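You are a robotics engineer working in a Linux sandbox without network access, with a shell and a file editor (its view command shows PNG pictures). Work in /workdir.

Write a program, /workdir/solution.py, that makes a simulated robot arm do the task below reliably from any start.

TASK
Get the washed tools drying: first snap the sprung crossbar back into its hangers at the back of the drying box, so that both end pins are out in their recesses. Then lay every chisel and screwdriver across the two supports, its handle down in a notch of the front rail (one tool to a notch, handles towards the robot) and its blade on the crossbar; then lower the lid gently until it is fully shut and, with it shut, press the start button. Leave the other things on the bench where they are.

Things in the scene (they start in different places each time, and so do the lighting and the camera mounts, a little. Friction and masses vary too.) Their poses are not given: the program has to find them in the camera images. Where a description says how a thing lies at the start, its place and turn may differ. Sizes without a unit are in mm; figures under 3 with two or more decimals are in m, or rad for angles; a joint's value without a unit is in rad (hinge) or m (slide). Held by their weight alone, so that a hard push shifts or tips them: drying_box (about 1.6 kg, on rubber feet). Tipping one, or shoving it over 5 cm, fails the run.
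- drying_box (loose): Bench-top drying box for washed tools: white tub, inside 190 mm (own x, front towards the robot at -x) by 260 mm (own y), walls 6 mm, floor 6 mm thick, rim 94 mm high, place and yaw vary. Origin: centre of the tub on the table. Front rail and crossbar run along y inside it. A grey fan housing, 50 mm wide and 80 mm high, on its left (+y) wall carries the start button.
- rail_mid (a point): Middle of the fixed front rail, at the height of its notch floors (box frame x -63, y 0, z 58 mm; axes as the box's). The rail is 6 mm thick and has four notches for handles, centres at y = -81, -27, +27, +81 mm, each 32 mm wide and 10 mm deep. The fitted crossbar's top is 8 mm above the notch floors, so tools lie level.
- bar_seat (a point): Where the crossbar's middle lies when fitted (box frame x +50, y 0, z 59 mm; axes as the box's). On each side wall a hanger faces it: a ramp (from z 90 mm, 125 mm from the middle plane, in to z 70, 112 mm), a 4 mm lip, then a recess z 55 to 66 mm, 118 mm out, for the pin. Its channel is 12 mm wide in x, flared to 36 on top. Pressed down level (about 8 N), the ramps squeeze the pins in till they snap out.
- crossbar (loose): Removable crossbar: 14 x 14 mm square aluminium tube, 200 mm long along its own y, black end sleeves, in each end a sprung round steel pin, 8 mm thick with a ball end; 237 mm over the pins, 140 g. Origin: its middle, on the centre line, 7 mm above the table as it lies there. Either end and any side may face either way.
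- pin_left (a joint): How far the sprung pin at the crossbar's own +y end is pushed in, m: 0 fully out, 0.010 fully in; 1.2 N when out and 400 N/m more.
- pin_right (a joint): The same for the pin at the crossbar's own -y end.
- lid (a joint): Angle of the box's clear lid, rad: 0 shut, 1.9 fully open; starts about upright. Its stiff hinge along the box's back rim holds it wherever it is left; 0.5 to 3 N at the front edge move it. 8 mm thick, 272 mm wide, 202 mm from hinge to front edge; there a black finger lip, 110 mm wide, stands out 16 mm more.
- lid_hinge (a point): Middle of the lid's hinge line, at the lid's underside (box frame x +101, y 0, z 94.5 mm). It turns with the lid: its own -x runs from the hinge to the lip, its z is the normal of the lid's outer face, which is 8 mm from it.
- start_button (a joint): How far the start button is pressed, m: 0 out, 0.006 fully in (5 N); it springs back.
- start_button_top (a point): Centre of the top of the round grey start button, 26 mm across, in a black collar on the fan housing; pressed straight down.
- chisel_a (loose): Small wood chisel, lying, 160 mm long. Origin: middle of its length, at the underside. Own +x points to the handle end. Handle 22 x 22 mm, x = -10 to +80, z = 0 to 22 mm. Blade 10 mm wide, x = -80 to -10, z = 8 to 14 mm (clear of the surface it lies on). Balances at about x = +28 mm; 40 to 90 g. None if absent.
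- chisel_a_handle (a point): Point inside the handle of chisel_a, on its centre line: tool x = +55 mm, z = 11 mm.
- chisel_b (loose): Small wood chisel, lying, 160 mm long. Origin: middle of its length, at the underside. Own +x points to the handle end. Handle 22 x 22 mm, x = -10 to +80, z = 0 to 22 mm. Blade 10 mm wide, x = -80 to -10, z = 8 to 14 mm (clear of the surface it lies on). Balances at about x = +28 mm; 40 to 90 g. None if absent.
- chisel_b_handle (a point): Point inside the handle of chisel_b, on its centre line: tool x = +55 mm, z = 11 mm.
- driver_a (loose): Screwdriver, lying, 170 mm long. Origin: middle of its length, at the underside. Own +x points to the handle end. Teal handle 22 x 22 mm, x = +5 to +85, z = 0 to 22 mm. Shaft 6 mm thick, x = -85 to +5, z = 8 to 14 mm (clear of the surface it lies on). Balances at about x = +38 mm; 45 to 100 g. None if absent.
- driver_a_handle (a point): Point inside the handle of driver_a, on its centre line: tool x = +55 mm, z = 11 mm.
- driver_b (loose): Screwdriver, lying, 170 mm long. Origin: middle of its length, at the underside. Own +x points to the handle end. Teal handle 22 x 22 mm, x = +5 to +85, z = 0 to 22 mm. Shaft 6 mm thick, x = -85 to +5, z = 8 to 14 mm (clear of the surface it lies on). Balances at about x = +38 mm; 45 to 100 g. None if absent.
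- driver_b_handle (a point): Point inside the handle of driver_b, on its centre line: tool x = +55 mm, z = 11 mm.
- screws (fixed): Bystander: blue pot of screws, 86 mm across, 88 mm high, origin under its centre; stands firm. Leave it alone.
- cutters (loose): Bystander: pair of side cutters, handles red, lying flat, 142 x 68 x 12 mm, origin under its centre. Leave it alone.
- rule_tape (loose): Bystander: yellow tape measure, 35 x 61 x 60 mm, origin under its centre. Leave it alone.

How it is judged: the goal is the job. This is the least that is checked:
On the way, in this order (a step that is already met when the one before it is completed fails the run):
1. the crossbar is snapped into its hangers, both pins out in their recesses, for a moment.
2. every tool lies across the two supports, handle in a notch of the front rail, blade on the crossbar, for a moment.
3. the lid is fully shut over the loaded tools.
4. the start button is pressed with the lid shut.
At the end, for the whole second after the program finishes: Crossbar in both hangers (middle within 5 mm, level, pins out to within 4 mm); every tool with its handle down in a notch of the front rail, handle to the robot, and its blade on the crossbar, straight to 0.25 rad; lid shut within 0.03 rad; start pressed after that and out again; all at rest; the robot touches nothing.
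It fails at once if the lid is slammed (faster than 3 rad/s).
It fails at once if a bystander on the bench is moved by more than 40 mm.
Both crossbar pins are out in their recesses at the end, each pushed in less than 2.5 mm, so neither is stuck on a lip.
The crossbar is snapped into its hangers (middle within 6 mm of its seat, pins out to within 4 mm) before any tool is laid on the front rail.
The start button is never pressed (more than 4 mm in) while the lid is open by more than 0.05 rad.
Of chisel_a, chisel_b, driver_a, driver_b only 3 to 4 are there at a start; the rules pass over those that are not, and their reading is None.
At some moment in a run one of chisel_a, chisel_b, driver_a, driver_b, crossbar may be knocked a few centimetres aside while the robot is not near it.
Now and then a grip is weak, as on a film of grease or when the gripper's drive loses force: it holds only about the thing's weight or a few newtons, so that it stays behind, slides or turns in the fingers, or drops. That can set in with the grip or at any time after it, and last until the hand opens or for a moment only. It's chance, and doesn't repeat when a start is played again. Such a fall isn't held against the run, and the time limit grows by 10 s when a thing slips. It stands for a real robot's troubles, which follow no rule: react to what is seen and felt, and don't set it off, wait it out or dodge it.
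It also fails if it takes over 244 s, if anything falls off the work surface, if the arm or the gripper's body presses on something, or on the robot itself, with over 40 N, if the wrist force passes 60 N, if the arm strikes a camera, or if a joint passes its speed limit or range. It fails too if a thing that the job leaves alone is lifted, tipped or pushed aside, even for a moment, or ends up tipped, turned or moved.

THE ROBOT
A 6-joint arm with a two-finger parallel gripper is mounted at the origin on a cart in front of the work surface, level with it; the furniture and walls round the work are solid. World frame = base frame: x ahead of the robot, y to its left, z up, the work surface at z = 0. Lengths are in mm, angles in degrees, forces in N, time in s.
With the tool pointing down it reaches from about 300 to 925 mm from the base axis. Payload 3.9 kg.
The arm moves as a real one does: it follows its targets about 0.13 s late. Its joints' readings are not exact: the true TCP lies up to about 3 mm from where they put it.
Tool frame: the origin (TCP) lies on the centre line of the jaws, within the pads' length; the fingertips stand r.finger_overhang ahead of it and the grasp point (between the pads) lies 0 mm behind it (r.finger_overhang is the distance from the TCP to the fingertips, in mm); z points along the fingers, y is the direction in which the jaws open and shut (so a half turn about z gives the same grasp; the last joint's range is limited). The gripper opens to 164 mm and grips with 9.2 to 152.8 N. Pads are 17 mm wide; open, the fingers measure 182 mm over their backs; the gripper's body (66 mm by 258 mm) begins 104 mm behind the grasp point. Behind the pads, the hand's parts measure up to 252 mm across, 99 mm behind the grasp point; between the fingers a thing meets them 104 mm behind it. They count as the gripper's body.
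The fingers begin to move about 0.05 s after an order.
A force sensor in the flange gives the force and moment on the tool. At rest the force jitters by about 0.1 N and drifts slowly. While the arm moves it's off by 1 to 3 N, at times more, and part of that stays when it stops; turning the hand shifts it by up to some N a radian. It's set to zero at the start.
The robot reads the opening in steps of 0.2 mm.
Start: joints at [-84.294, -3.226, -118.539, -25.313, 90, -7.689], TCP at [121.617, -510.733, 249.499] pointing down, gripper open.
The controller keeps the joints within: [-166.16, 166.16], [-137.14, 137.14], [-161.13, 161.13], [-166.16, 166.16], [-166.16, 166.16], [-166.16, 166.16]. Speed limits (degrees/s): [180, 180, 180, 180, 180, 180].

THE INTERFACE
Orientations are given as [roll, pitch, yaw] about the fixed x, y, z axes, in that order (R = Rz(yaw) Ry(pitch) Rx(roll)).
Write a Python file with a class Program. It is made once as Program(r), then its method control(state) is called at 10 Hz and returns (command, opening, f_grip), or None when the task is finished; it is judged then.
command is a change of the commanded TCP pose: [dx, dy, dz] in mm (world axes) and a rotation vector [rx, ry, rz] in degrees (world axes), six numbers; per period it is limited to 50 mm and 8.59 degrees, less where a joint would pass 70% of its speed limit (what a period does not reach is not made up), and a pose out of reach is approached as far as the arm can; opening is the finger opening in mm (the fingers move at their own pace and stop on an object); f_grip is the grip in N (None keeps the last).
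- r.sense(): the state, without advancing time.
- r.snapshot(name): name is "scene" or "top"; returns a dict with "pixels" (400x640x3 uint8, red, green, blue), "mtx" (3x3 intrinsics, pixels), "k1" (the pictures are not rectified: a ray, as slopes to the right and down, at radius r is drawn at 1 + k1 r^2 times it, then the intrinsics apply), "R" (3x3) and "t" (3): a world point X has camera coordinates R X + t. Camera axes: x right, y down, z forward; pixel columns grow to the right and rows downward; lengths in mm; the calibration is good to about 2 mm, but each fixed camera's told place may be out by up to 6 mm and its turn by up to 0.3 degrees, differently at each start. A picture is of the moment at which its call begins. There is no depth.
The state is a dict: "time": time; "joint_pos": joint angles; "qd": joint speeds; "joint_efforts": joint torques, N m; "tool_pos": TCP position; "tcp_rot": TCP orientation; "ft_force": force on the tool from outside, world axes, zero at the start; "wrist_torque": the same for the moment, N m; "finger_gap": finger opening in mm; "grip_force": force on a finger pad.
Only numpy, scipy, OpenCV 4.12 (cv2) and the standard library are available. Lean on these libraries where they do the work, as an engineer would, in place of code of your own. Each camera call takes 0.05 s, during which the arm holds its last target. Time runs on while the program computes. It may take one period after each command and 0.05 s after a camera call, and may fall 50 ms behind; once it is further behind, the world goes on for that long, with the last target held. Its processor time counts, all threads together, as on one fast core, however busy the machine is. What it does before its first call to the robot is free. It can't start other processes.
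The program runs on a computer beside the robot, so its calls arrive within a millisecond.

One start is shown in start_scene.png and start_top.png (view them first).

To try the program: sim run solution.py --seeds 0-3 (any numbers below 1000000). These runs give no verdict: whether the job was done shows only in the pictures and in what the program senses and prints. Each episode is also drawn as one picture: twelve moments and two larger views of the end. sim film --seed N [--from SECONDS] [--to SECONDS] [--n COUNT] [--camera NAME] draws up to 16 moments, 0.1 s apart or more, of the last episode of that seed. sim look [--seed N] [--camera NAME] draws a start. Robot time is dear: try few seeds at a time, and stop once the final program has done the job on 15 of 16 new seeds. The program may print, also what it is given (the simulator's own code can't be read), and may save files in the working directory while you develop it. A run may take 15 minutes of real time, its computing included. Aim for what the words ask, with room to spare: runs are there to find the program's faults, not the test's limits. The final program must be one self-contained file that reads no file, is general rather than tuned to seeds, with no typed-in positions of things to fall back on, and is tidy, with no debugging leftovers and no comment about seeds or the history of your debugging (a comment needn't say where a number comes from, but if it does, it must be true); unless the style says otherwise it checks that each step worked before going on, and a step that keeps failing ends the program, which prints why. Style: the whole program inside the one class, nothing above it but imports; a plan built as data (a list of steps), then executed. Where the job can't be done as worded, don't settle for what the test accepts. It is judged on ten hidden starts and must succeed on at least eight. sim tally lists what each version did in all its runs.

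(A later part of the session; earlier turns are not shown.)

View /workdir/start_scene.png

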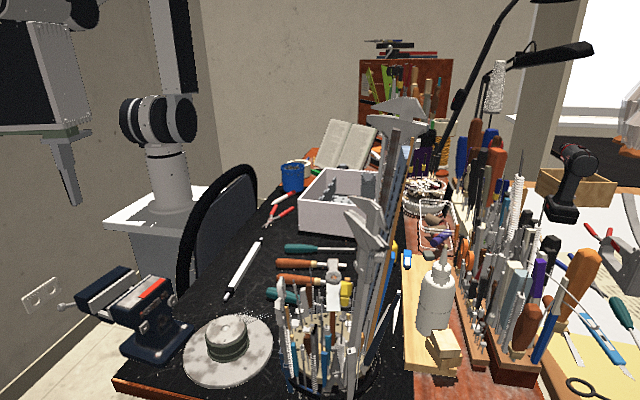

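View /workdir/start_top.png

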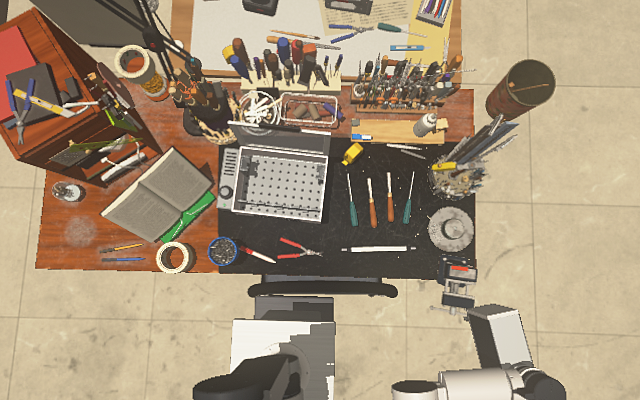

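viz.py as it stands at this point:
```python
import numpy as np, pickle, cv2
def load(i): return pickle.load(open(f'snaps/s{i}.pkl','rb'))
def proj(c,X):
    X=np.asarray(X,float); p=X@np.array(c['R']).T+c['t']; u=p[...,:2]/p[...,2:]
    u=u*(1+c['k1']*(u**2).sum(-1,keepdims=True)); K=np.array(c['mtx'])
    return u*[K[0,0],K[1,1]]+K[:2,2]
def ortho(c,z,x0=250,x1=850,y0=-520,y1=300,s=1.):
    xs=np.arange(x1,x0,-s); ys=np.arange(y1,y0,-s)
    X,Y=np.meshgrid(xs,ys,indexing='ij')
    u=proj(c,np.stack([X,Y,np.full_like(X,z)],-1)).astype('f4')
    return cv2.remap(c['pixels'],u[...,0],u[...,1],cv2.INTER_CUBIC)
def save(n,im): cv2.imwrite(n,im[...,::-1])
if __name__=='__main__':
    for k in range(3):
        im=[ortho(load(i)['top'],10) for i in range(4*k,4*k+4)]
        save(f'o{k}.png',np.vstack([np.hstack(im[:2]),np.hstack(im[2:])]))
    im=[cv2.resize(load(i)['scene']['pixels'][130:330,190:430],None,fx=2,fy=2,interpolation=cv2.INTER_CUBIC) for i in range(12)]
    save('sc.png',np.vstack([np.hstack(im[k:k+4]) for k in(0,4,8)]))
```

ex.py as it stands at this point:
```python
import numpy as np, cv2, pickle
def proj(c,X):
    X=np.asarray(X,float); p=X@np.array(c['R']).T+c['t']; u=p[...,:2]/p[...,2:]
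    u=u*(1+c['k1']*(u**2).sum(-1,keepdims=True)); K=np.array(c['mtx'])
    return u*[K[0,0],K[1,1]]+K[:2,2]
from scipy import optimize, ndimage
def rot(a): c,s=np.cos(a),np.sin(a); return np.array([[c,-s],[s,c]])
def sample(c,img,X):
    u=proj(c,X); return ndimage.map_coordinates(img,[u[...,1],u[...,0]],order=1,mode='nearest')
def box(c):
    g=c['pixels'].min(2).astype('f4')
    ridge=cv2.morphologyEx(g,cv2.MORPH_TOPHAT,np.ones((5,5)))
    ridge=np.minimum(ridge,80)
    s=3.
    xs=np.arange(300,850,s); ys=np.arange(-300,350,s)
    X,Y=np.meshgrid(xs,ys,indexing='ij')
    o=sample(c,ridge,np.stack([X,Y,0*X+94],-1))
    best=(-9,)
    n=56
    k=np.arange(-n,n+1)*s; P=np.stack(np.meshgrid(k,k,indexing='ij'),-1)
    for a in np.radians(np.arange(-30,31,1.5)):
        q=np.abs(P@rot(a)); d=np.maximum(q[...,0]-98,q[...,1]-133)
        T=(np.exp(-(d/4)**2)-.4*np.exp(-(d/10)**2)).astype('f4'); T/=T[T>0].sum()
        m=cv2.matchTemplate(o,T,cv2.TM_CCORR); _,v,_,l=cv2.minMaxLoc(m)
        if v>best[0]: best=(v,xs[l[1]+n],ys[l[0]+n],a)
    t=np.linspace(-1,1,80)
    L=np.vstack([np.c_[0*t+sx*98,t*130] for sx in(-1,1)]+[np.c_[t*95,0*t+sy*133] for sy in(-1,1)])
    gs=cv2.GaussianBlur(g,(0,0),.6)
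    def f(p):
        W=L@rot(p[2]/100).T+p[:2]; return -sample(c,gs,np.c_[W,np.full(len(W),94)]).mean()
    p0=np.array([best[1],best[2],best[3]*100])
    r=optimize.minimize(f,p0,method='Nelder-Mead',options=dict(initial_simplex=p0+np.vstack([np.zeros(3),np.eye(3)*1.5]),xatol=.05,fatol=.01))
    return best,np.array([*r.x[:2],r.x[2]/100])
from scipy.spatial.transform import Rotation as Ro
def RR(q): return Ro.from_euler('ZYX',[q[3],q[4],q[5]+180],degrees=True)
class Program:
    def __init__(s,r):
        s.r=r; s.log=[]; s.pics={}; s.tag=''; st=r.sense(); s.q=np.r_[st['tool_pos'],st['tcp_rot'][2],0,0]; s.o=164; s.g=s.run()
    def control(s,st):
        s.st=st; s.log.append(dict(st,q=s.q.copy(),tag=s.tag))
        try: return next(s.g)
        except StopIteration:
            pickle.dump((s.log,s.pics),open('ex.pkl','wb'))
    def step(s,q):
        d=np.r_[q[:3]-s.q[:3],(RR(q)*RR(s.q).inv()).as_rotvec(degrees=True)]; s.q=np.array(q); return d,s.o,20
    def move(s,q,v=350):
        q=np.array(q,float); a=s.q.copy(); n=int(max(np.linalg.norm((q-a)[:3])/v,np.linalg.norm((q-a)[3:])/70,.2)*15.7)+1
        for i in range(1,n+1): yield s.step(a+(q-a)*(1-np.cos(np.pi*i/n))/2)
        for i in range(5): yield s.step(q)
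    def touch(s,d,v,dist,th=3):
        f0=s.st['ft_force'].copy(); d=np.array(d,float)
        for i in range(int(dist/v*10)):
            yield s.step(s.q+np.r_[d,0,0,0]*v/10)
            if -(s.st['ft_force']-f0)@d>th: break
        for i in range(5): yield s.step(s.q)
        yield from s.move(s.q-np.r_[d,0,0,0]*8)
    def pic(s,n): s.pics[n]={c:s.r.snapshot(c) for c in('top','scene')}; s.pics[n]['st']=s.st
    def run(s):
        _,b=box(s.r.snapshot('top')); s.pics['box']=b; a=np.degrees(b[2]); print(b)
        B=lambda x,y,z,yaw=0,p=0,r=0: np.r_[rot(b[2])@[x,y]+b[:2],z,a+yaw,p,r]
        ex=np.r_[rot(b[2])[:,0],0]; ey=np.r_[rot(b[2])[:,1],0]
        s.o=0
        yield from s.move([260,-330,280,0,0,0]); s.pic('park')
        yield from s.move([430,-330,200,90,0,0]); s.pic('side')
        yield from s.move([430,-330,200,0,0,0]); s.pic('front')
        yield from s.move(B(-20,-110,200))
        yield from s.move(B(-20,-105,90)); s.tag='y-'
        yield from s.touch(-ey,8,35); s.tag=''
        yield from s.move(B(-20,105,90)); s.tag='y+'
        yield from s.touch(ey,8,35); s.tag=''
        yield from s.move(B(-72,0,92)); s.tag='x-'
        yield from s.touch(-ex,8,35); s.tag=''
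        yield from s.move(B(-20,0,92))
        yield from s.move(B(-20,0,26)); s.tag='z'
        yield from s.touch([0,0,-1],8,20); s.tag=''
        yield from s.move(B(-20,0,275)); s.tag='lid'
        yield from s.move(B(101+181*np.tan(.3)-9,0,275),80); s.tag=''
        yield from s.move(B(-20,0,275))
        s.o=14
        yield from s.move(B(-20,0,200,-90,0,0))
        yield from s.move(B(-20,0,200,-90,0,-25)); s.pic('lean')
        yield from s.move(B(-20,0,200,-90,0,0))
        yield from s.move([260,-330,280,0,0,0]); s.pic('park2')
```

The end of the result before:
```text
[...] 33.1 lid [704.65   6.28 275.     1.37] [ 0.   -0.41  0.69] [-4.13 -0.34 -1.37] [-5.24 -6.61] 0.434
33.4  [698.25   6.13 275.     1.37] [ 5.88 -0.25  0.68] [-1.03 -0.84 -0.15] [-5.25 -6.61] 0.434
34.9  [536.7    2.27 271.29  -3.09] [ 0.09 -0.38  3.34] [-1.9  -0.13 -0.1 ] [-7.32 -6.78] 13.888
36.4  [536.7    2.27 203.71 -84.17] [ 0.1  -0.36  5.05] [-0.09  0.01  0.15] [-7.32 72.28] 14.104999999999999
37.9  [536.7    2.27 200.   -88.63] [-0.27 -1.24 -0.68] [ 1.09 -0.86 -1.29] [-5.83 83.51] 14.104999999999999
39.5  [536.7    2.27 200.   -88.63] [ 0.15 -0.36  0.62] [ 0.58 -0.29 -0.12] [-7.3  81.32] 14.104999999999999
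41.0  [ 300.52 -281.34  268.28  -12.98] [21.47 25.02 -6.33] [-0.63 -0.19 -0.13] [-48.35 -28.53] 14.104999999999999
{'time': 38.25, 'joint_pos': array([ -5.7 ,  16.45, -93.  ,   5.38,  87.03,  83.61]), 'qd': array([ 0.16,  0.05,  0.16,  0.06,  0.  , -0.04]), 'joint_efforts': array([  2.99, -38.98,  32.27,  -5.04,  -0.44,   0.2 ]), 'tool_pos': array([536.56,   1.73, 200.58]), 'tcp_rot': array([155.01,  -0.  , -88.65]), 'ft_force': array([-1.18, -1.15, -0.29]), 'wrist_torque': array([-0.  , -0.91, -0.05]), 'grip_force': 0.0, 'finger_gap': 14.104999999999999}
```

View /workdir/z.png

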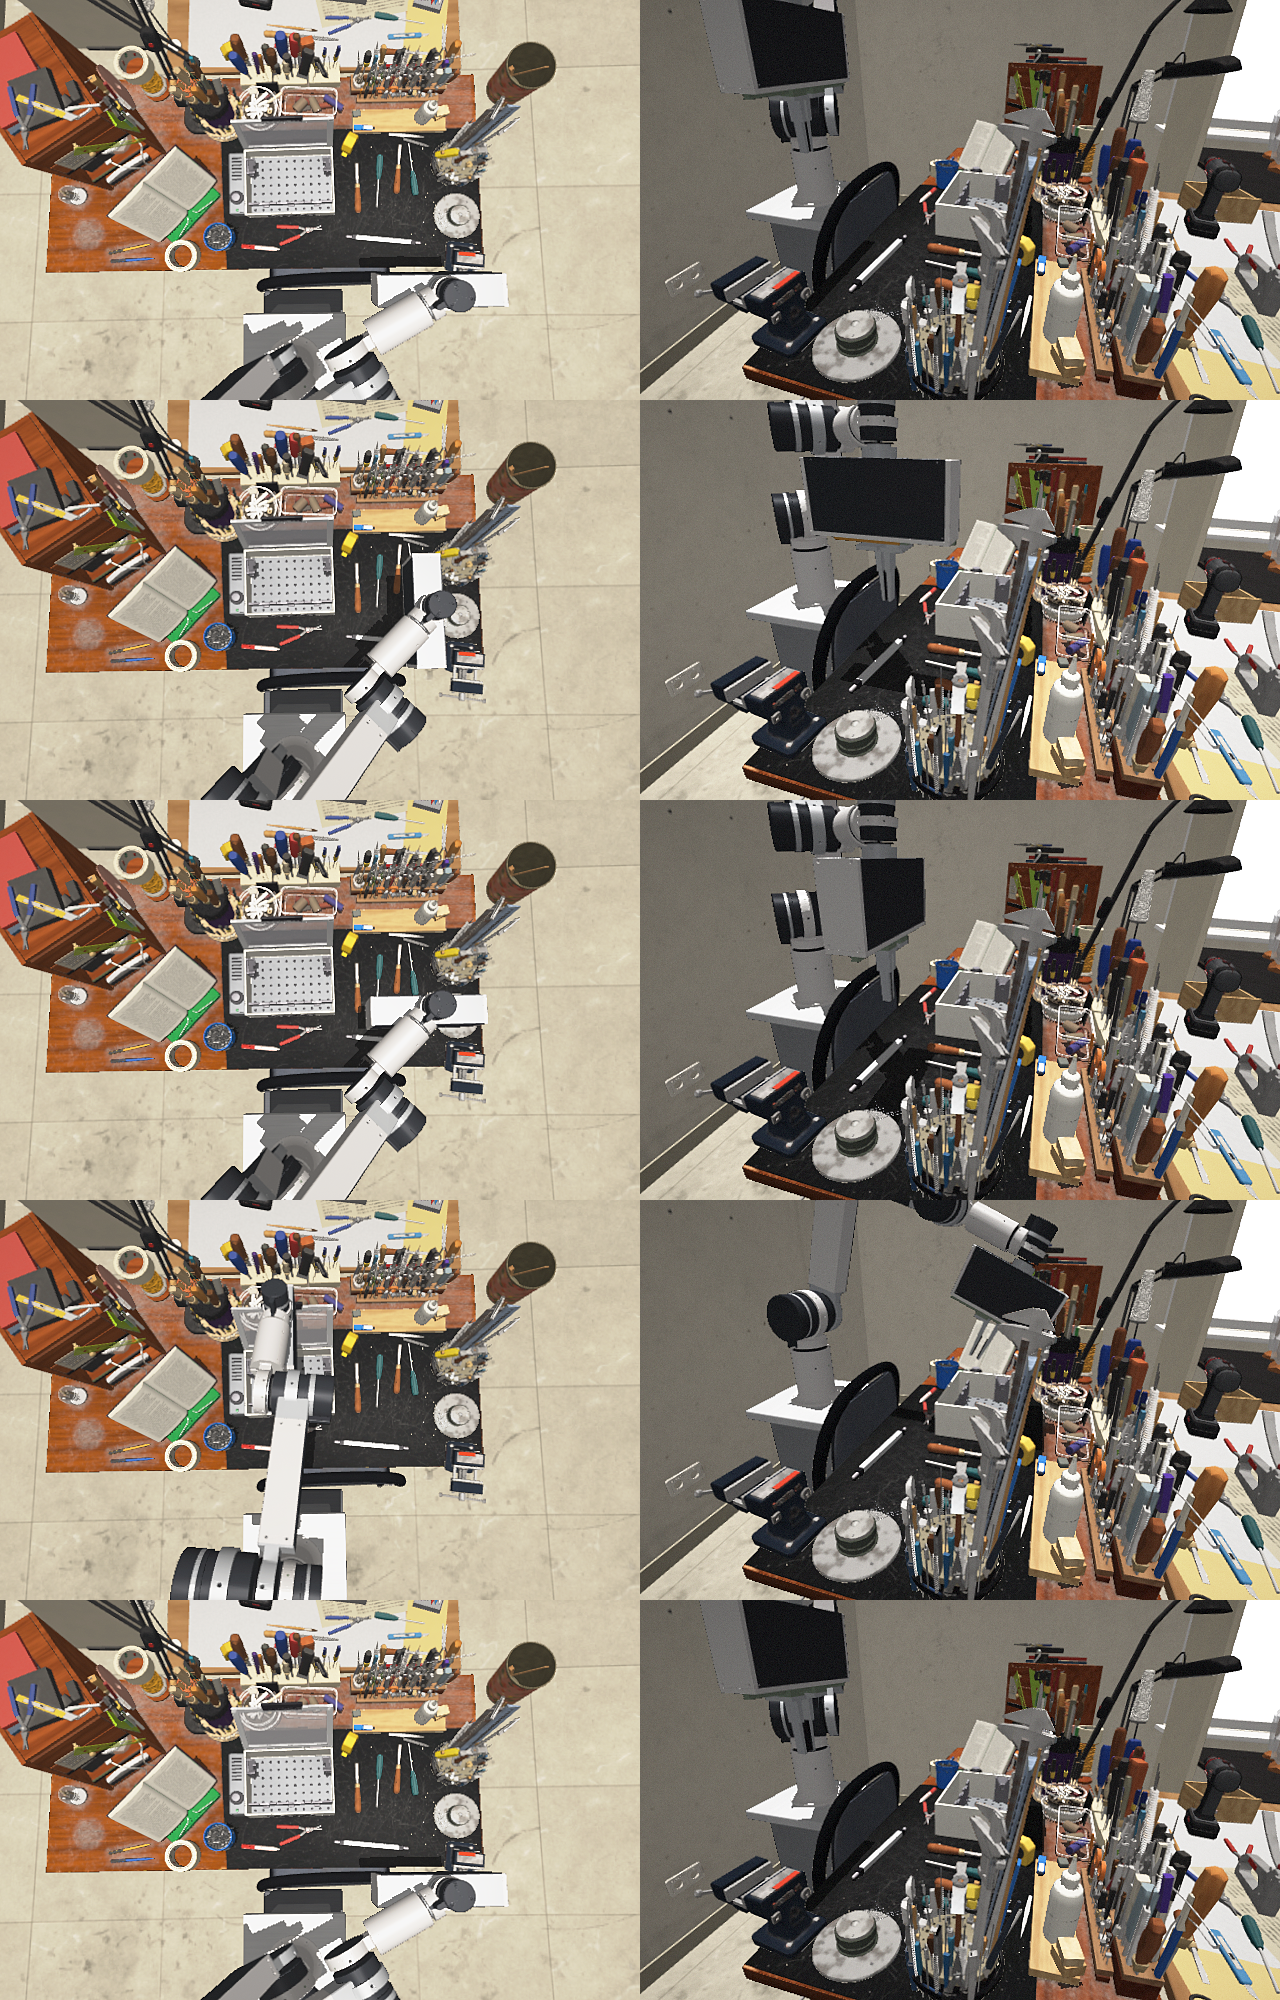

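```bash
cd /workdir; cat > p2.py <<'E'
from viz import *
L,P=pickle.load(open('ex.pkl','rb'))
d=P['park']
def ray(c,u):
    K=np.array(c['mtx']); d=(np.array(u)-K[:2,2])/K[0,0]; e=d
    for _ in range(5): e=d/(1+c['k1']*e@e)
    R=np.array(c['R']); v=R.T@[*e,1]; return -R.T@c['t'],v/np.linalg.norm(v)
d=load(0)
im=d['scene']['pixels'].copy(); im=cv2.resize(im,None,fx=3,fy=3,interpolation=cv2.INTER_CUBIC); t=cv2.resize(d['top']['pixels'],None,fx=3,fy=3,interpolation=cv2.INTER_CUBIC)
for z,col in((50,(255,0,0)),(100,(0,255,0)),(150,(0,0,255))):
  for y in range(-300,101,50):
    for i,c in((im,d['scene']),(t,d['top'])): cv2.circle(i,tuple((proj(c,[225,y,z])*3+1).astype(int)),3,col,-1)
for z in (0,100,200,300):
  for a in np.arange(0,6.28,.2):
    for i,c in((im,d['scene']),(t,d['top'])): cv2.circle(i,tuple((proj(c,[620+80*np.cos(a),-517+80*np.sin(a),z])*3+1).astype(int)),2,(255,0,255),-1)
save('z.png',np.hstack([im[200:1200,400:1400],t[100:1100,700:1700]]))
rows=[]
for n in (132,117,135,123,122,141):
    o=ortho(load(n)['top'],11,260,780,-520,240,2.); h=cv2.cvtColor(o,cv2.COLOR_RGB2HSV_FULL).astype(float); H=h[...,0]*360/256; S=h[...,1]/255
    m=np.zeros_like(o); m[(H>160)&(H<200)&(S>.3)]=(0,255,255); m[(H>13)&(H<32)&(S>.45)]=(255,128,0); m[(H>=32)&(H<46)&(S>.35)]=(255,255,255);m[(H>=46)&(H<65)&(S>.6)]=(255,255,0)
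    rows.append(np.hstack([o,m]))
save('b.png',cv2.resize(np.vstack([np.hstack(rows[k:k+2]) for k in(0,2,4)]),None,fx=1.3,fy=1.3))
E
python3 p2.py
```

View /workdir/z.png

View /workdir/b.png

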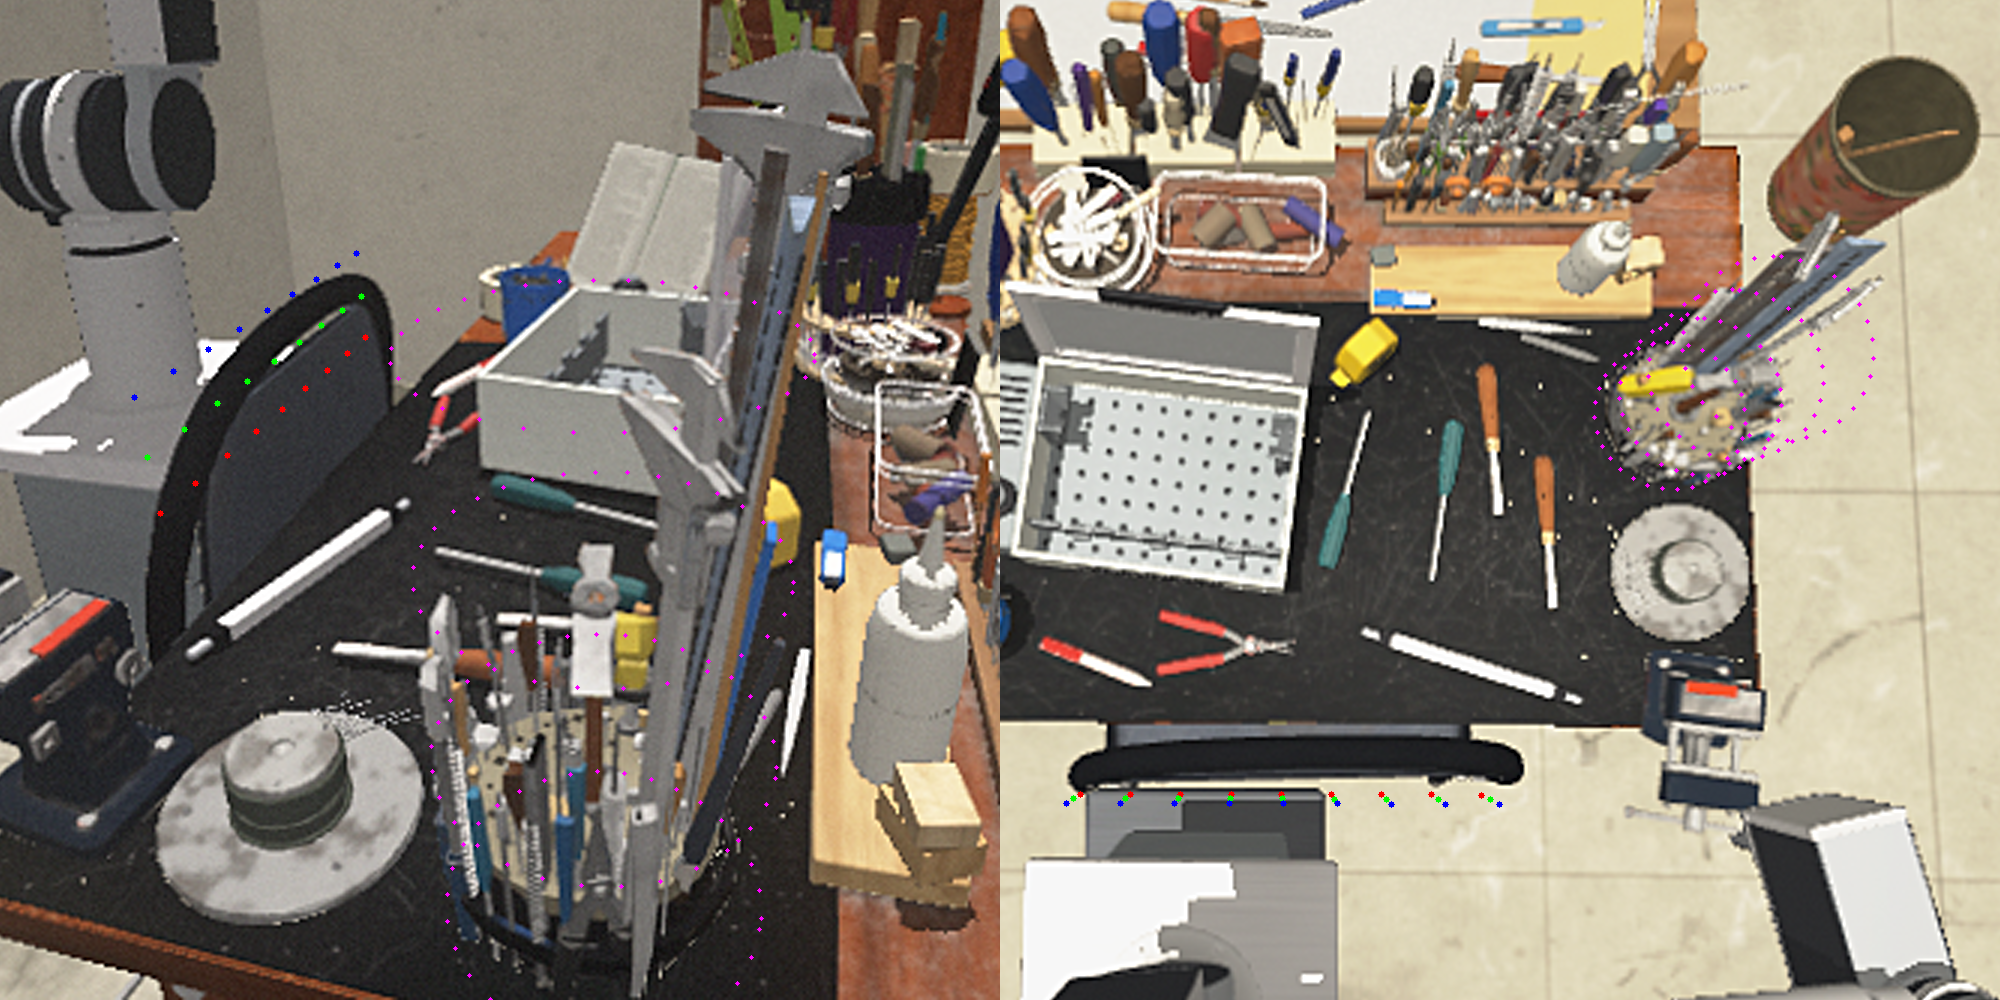

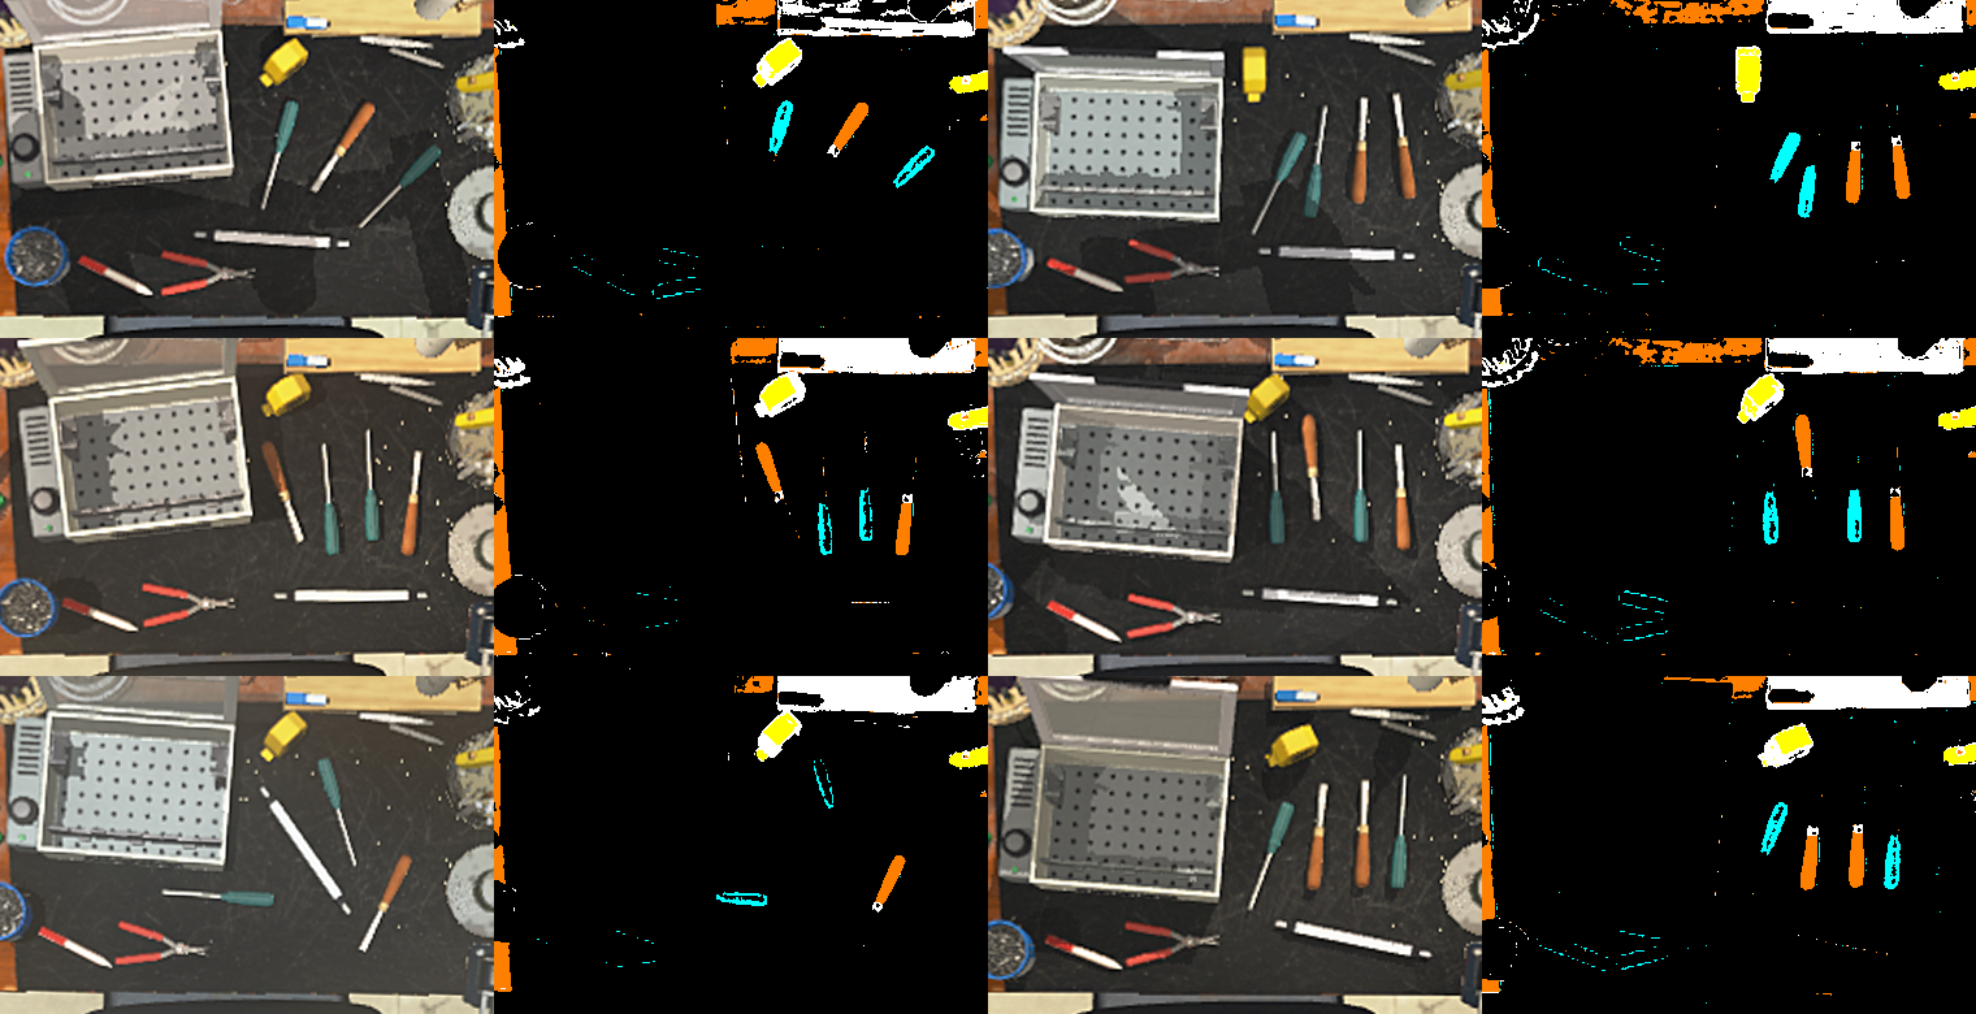

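```bash
cd /workdir; python3 - <<'E'
from viz import *
A=[]
for i in range(12):
    c=load(i)['scene']; Z,Y=np.meshgrid(np.arange(200,-50,-.5),np.arange(-400,200,.5),indexing='ij')
    u=proj(c,np.dstack([0*Y+250,Y,Z])).astype('f4'); A.append(cv2.remap(c['pixels'],u[...,0],u[...,1],cv2.INTER_CUBIC))
a=(np.mean(A,0)*1.6).clip(0,255).astype('u1'); a[::100]=(255,0,0); a[:,::100]=(255,0,0); save('z.png',a)
s=open('ex.py').read()
s=s[:s.index("        _,b=box(s.r")]+'''        s.o=0
        yield from s.move([250,-400,200,0,0,0])
        for z in (100,125):
            yield from s.move([252,-380,z+11,0,0,0]); yield from s.touch([0,1,0],14,220)
            yield from s.move([252,-380,z+11,0,0,0])
        yield from s.move([340,-230,200,0,0,0])
        yield from s.move([300,-230,91,0,0,0]); yield from s.touch([-1,0,0],10,50)
        yield from s.move([300,-230,200,0,0,0])
        yield from s.move([470,-300,200,0,0,0])
        yield from s.move([470,-300,140,-90,0,0])
        yield from s.move([600,-390,140,-90,0,0]); yield from s.touch([0,-1,0],12,110)
        yield from s.move([600,-350,140,-90,0,0])
        yield from s.move([450,-300,140,-90,0,0])
        yield from s.move([450,-300,140,0,0,0])
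        yield from s.move([480,-490,140,0,0,0]); yield from s.touch([1,0,0],12,110)
        yield from s.move([450,-490,140,0,0,0])
'''
s=s.replace("        for i in range(5): yield s.step(s.q)\n","        print('touch',s.st['tool_pos'].round(1),(s.st['ft_force']-f0).round(1),s.st['wrist_torque'].round(2))\n").replace("-(s.st['ft_force']-f0)@d>th","np.linalg.norm(s.st['ft_force']-f0)>3.5").replace('ex.pkl','ex2.pkl')
open('ex2.py','w').write(s)
E
sim run ex2.py --seeds 3
```

View /workdir/z.png

```text
seed 3: ran (55.0 s)
  peaks (forces smoothed over 0.04 s; joint_speed as a share of its limit): {'wrist_N': 9.76, 'joint_speed': 0.5}
  printed:
    touch [ 252.  -315.6  112.1] [ 0.1 -5.5 -0.5] [-1.46 -0.05 -0.03]
    touch [ 251.8 -287.7  137.1] [-0.2 -5.6  1. ] [-1.43  0.23 -0.03]
    touch [ 298.4 -230.4   91.4] [ 3.4 -0.4 -1.9] [-0.09 -0.82 -0.04]
    touch [ 600.3 -460.3  140.5] [-1.7  7.5  1.7] [1.11 0.19 0.47]
    touch [ 587.7 -490.4  140.6] [-0.9 -0.9  0.4] [ 0.02  0.05 -0.01]
seed 3 drawn, picture: /workdir/pics/film_14_3.png
1 run
```

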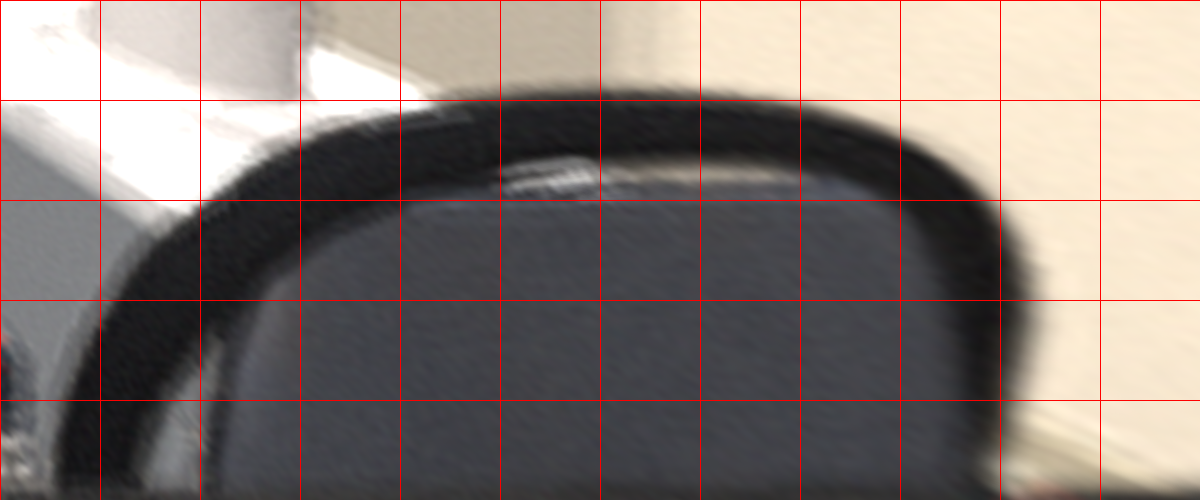

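```bash
cd /workdir; python3 - <<'E'
s=open('ex2.py').read()
s=s[:s.index("        s.o=0\n")]+'''        s.o=0
        yield from s.move([330,-330,220,0,0,0])
        for y in (-240,-140):
          for z in (100,112,124,140):
            yield from s.move([312,y,z+11,0,0,0]); yield from s.touch([-1,0,0],14,70)
            yield from s.move([312,y,z+11,0,0,0])
        yield from s.move([312,-340,123,0,0,0])
        for x in (280,250,225):
            yield from s.move([x,-340,123,0,0,0]); yield from s.touch([0,1,0],14,80)
            yield from s.move([x,-340,123,0,0,0])
'''
s=s.replace("for i in range(5): yield s.step(q)","for i in range(2): yield s.step(q)").replace(">3.5",">4")
open('ex2.py','w').write(s)
E
sim run ex2.py --seeds 3
```

```text
seed 3: ran (48.3 s)
  peaks (forces smoothed over 0.04 s; joint_speed as a share of its limit): {'wrist_N': 29.82, 'joint_speed': 0.29}
  printed:
    touch [ 293.3 -240.3  111.8] [ 9.2 -4.  -7.8] [-0.99 -2.32 -0.04]
    touch [ 293.3 -240.3  123.9] [10.4 -4.1 -8.1] [-0.99 -2.58 -0.04]
    touch [ 293.3 -240.3  135.8] [ 8.7 -3.8 -6.7] [-1.12 -2.15 -0.01]
    touch [ 292.1 -240.3  152. ] [10.  -2.2 -4.7] [-0.52 -2.58 -0.05]
    touch [ 293.  -140.4  111.8] [ 12.2  -3.8 -10.4] [-0.77 -2.82  0.14]
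    touch [ 293.1 -140.3  123.8] [ 9.3 -3.9 -7.1] [-0.9  -2.26  0.12]
    touch [ 293.  -140.4  135.8] [11.2 -4.3 -9.4] [-0.98 -2.88  0.12]
    touch [ 293.  -140.4  151.8] [10.6 -4.9 -8.9] [-1.02 -2.77  0.11]
    touch [ 280.1 -302.1  124.1] [-0.4 -6.4 -0.9] [-1.59  0.01  0.03]
    touch [ 250.1 -302.1  124.1] [-0.7 -5.9  0.5] [-1.33  0.26 -0.03]
    touch [ 225.1 -262.3  123.7] [ 0.  -0.   0.3] [ 0.02  0.02 -0.01]
seed 3 drawn, picture: /workdir/pics/film_15_3.png
1 run
```

```bash
cd /workdir; cat > p3.py <<'E'
from viz import *
L,P=pickle.load(open('ex.pkl','rb'))
from scipy.spatial.transform import Rotation as Ro
A=[];b=[];e=[]
for l in L:
    q=np.radians(l['joint_pos']); z=Ro.from_euler('xyz',l['tcp_rot'],degrees=True).as_matrix()
    r=np.array([np.cos(q[0]),np.sin(q[0]),0]); n=np.array([-r[1],r[0],0]); k=np.array([0,0,1.])
    d=lambda a: r*np.sin(a)+k*np.cos(a)
    u=np.cross(z[:,2],n); u/=np.linalg.norm(u)
    A.append(np.c_[k,d(q[1]),d(q[1]-q[2]),n,u,z[:,2]]); b.append(l['tool_pos']); e.append((np.degrees(np.arctan2(-n@z[:,0],-n@z[:,1]))-l['joint_pos'][5]+180)%360-180)
A=np.vstack(A);b=np.hstack(b); x=np.linalg.lstsq(A,b,rcond=None)[0]; print(x,np.abs(A@x-b).max(),np.abs(e).max(),u)
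a=cv2.resize(P['side']['scene']['pixels'][0:220,110:350],None,fx=4,fy=4,interpolation=cv2.INTER_CUBIC)
c=P['side']['scene']
for p in [(430+dx,-363,200+dz) for dx in(-129,129) for dz in(104,234)]+[(430+dx,-338,189) for dx in(-9,9)]+[(430,-330,200+x[5])]: cv2.circle(a,tuple(((proj(c,p)-(110,0))*4+1.5).astype(int)),3,(255,0,0),-1)
b=cv2.resize(P['front']['scene']['pixels'][0:220,110:350],None,fx=4,fy=4,interpolation=cv2.INTER_CUBIC)
save('z.png',np.hstack([a,b]))
E
python3 p3.py
```

View /workdir/z.png

```text
[273.52 422.98 355.59  70.23 222.65 294.29] 4.547473508864641e-13 5.684341886080802e-14 [ 4.78613976e-01 -8.78025431e-01 -6.02949696e-05]
```

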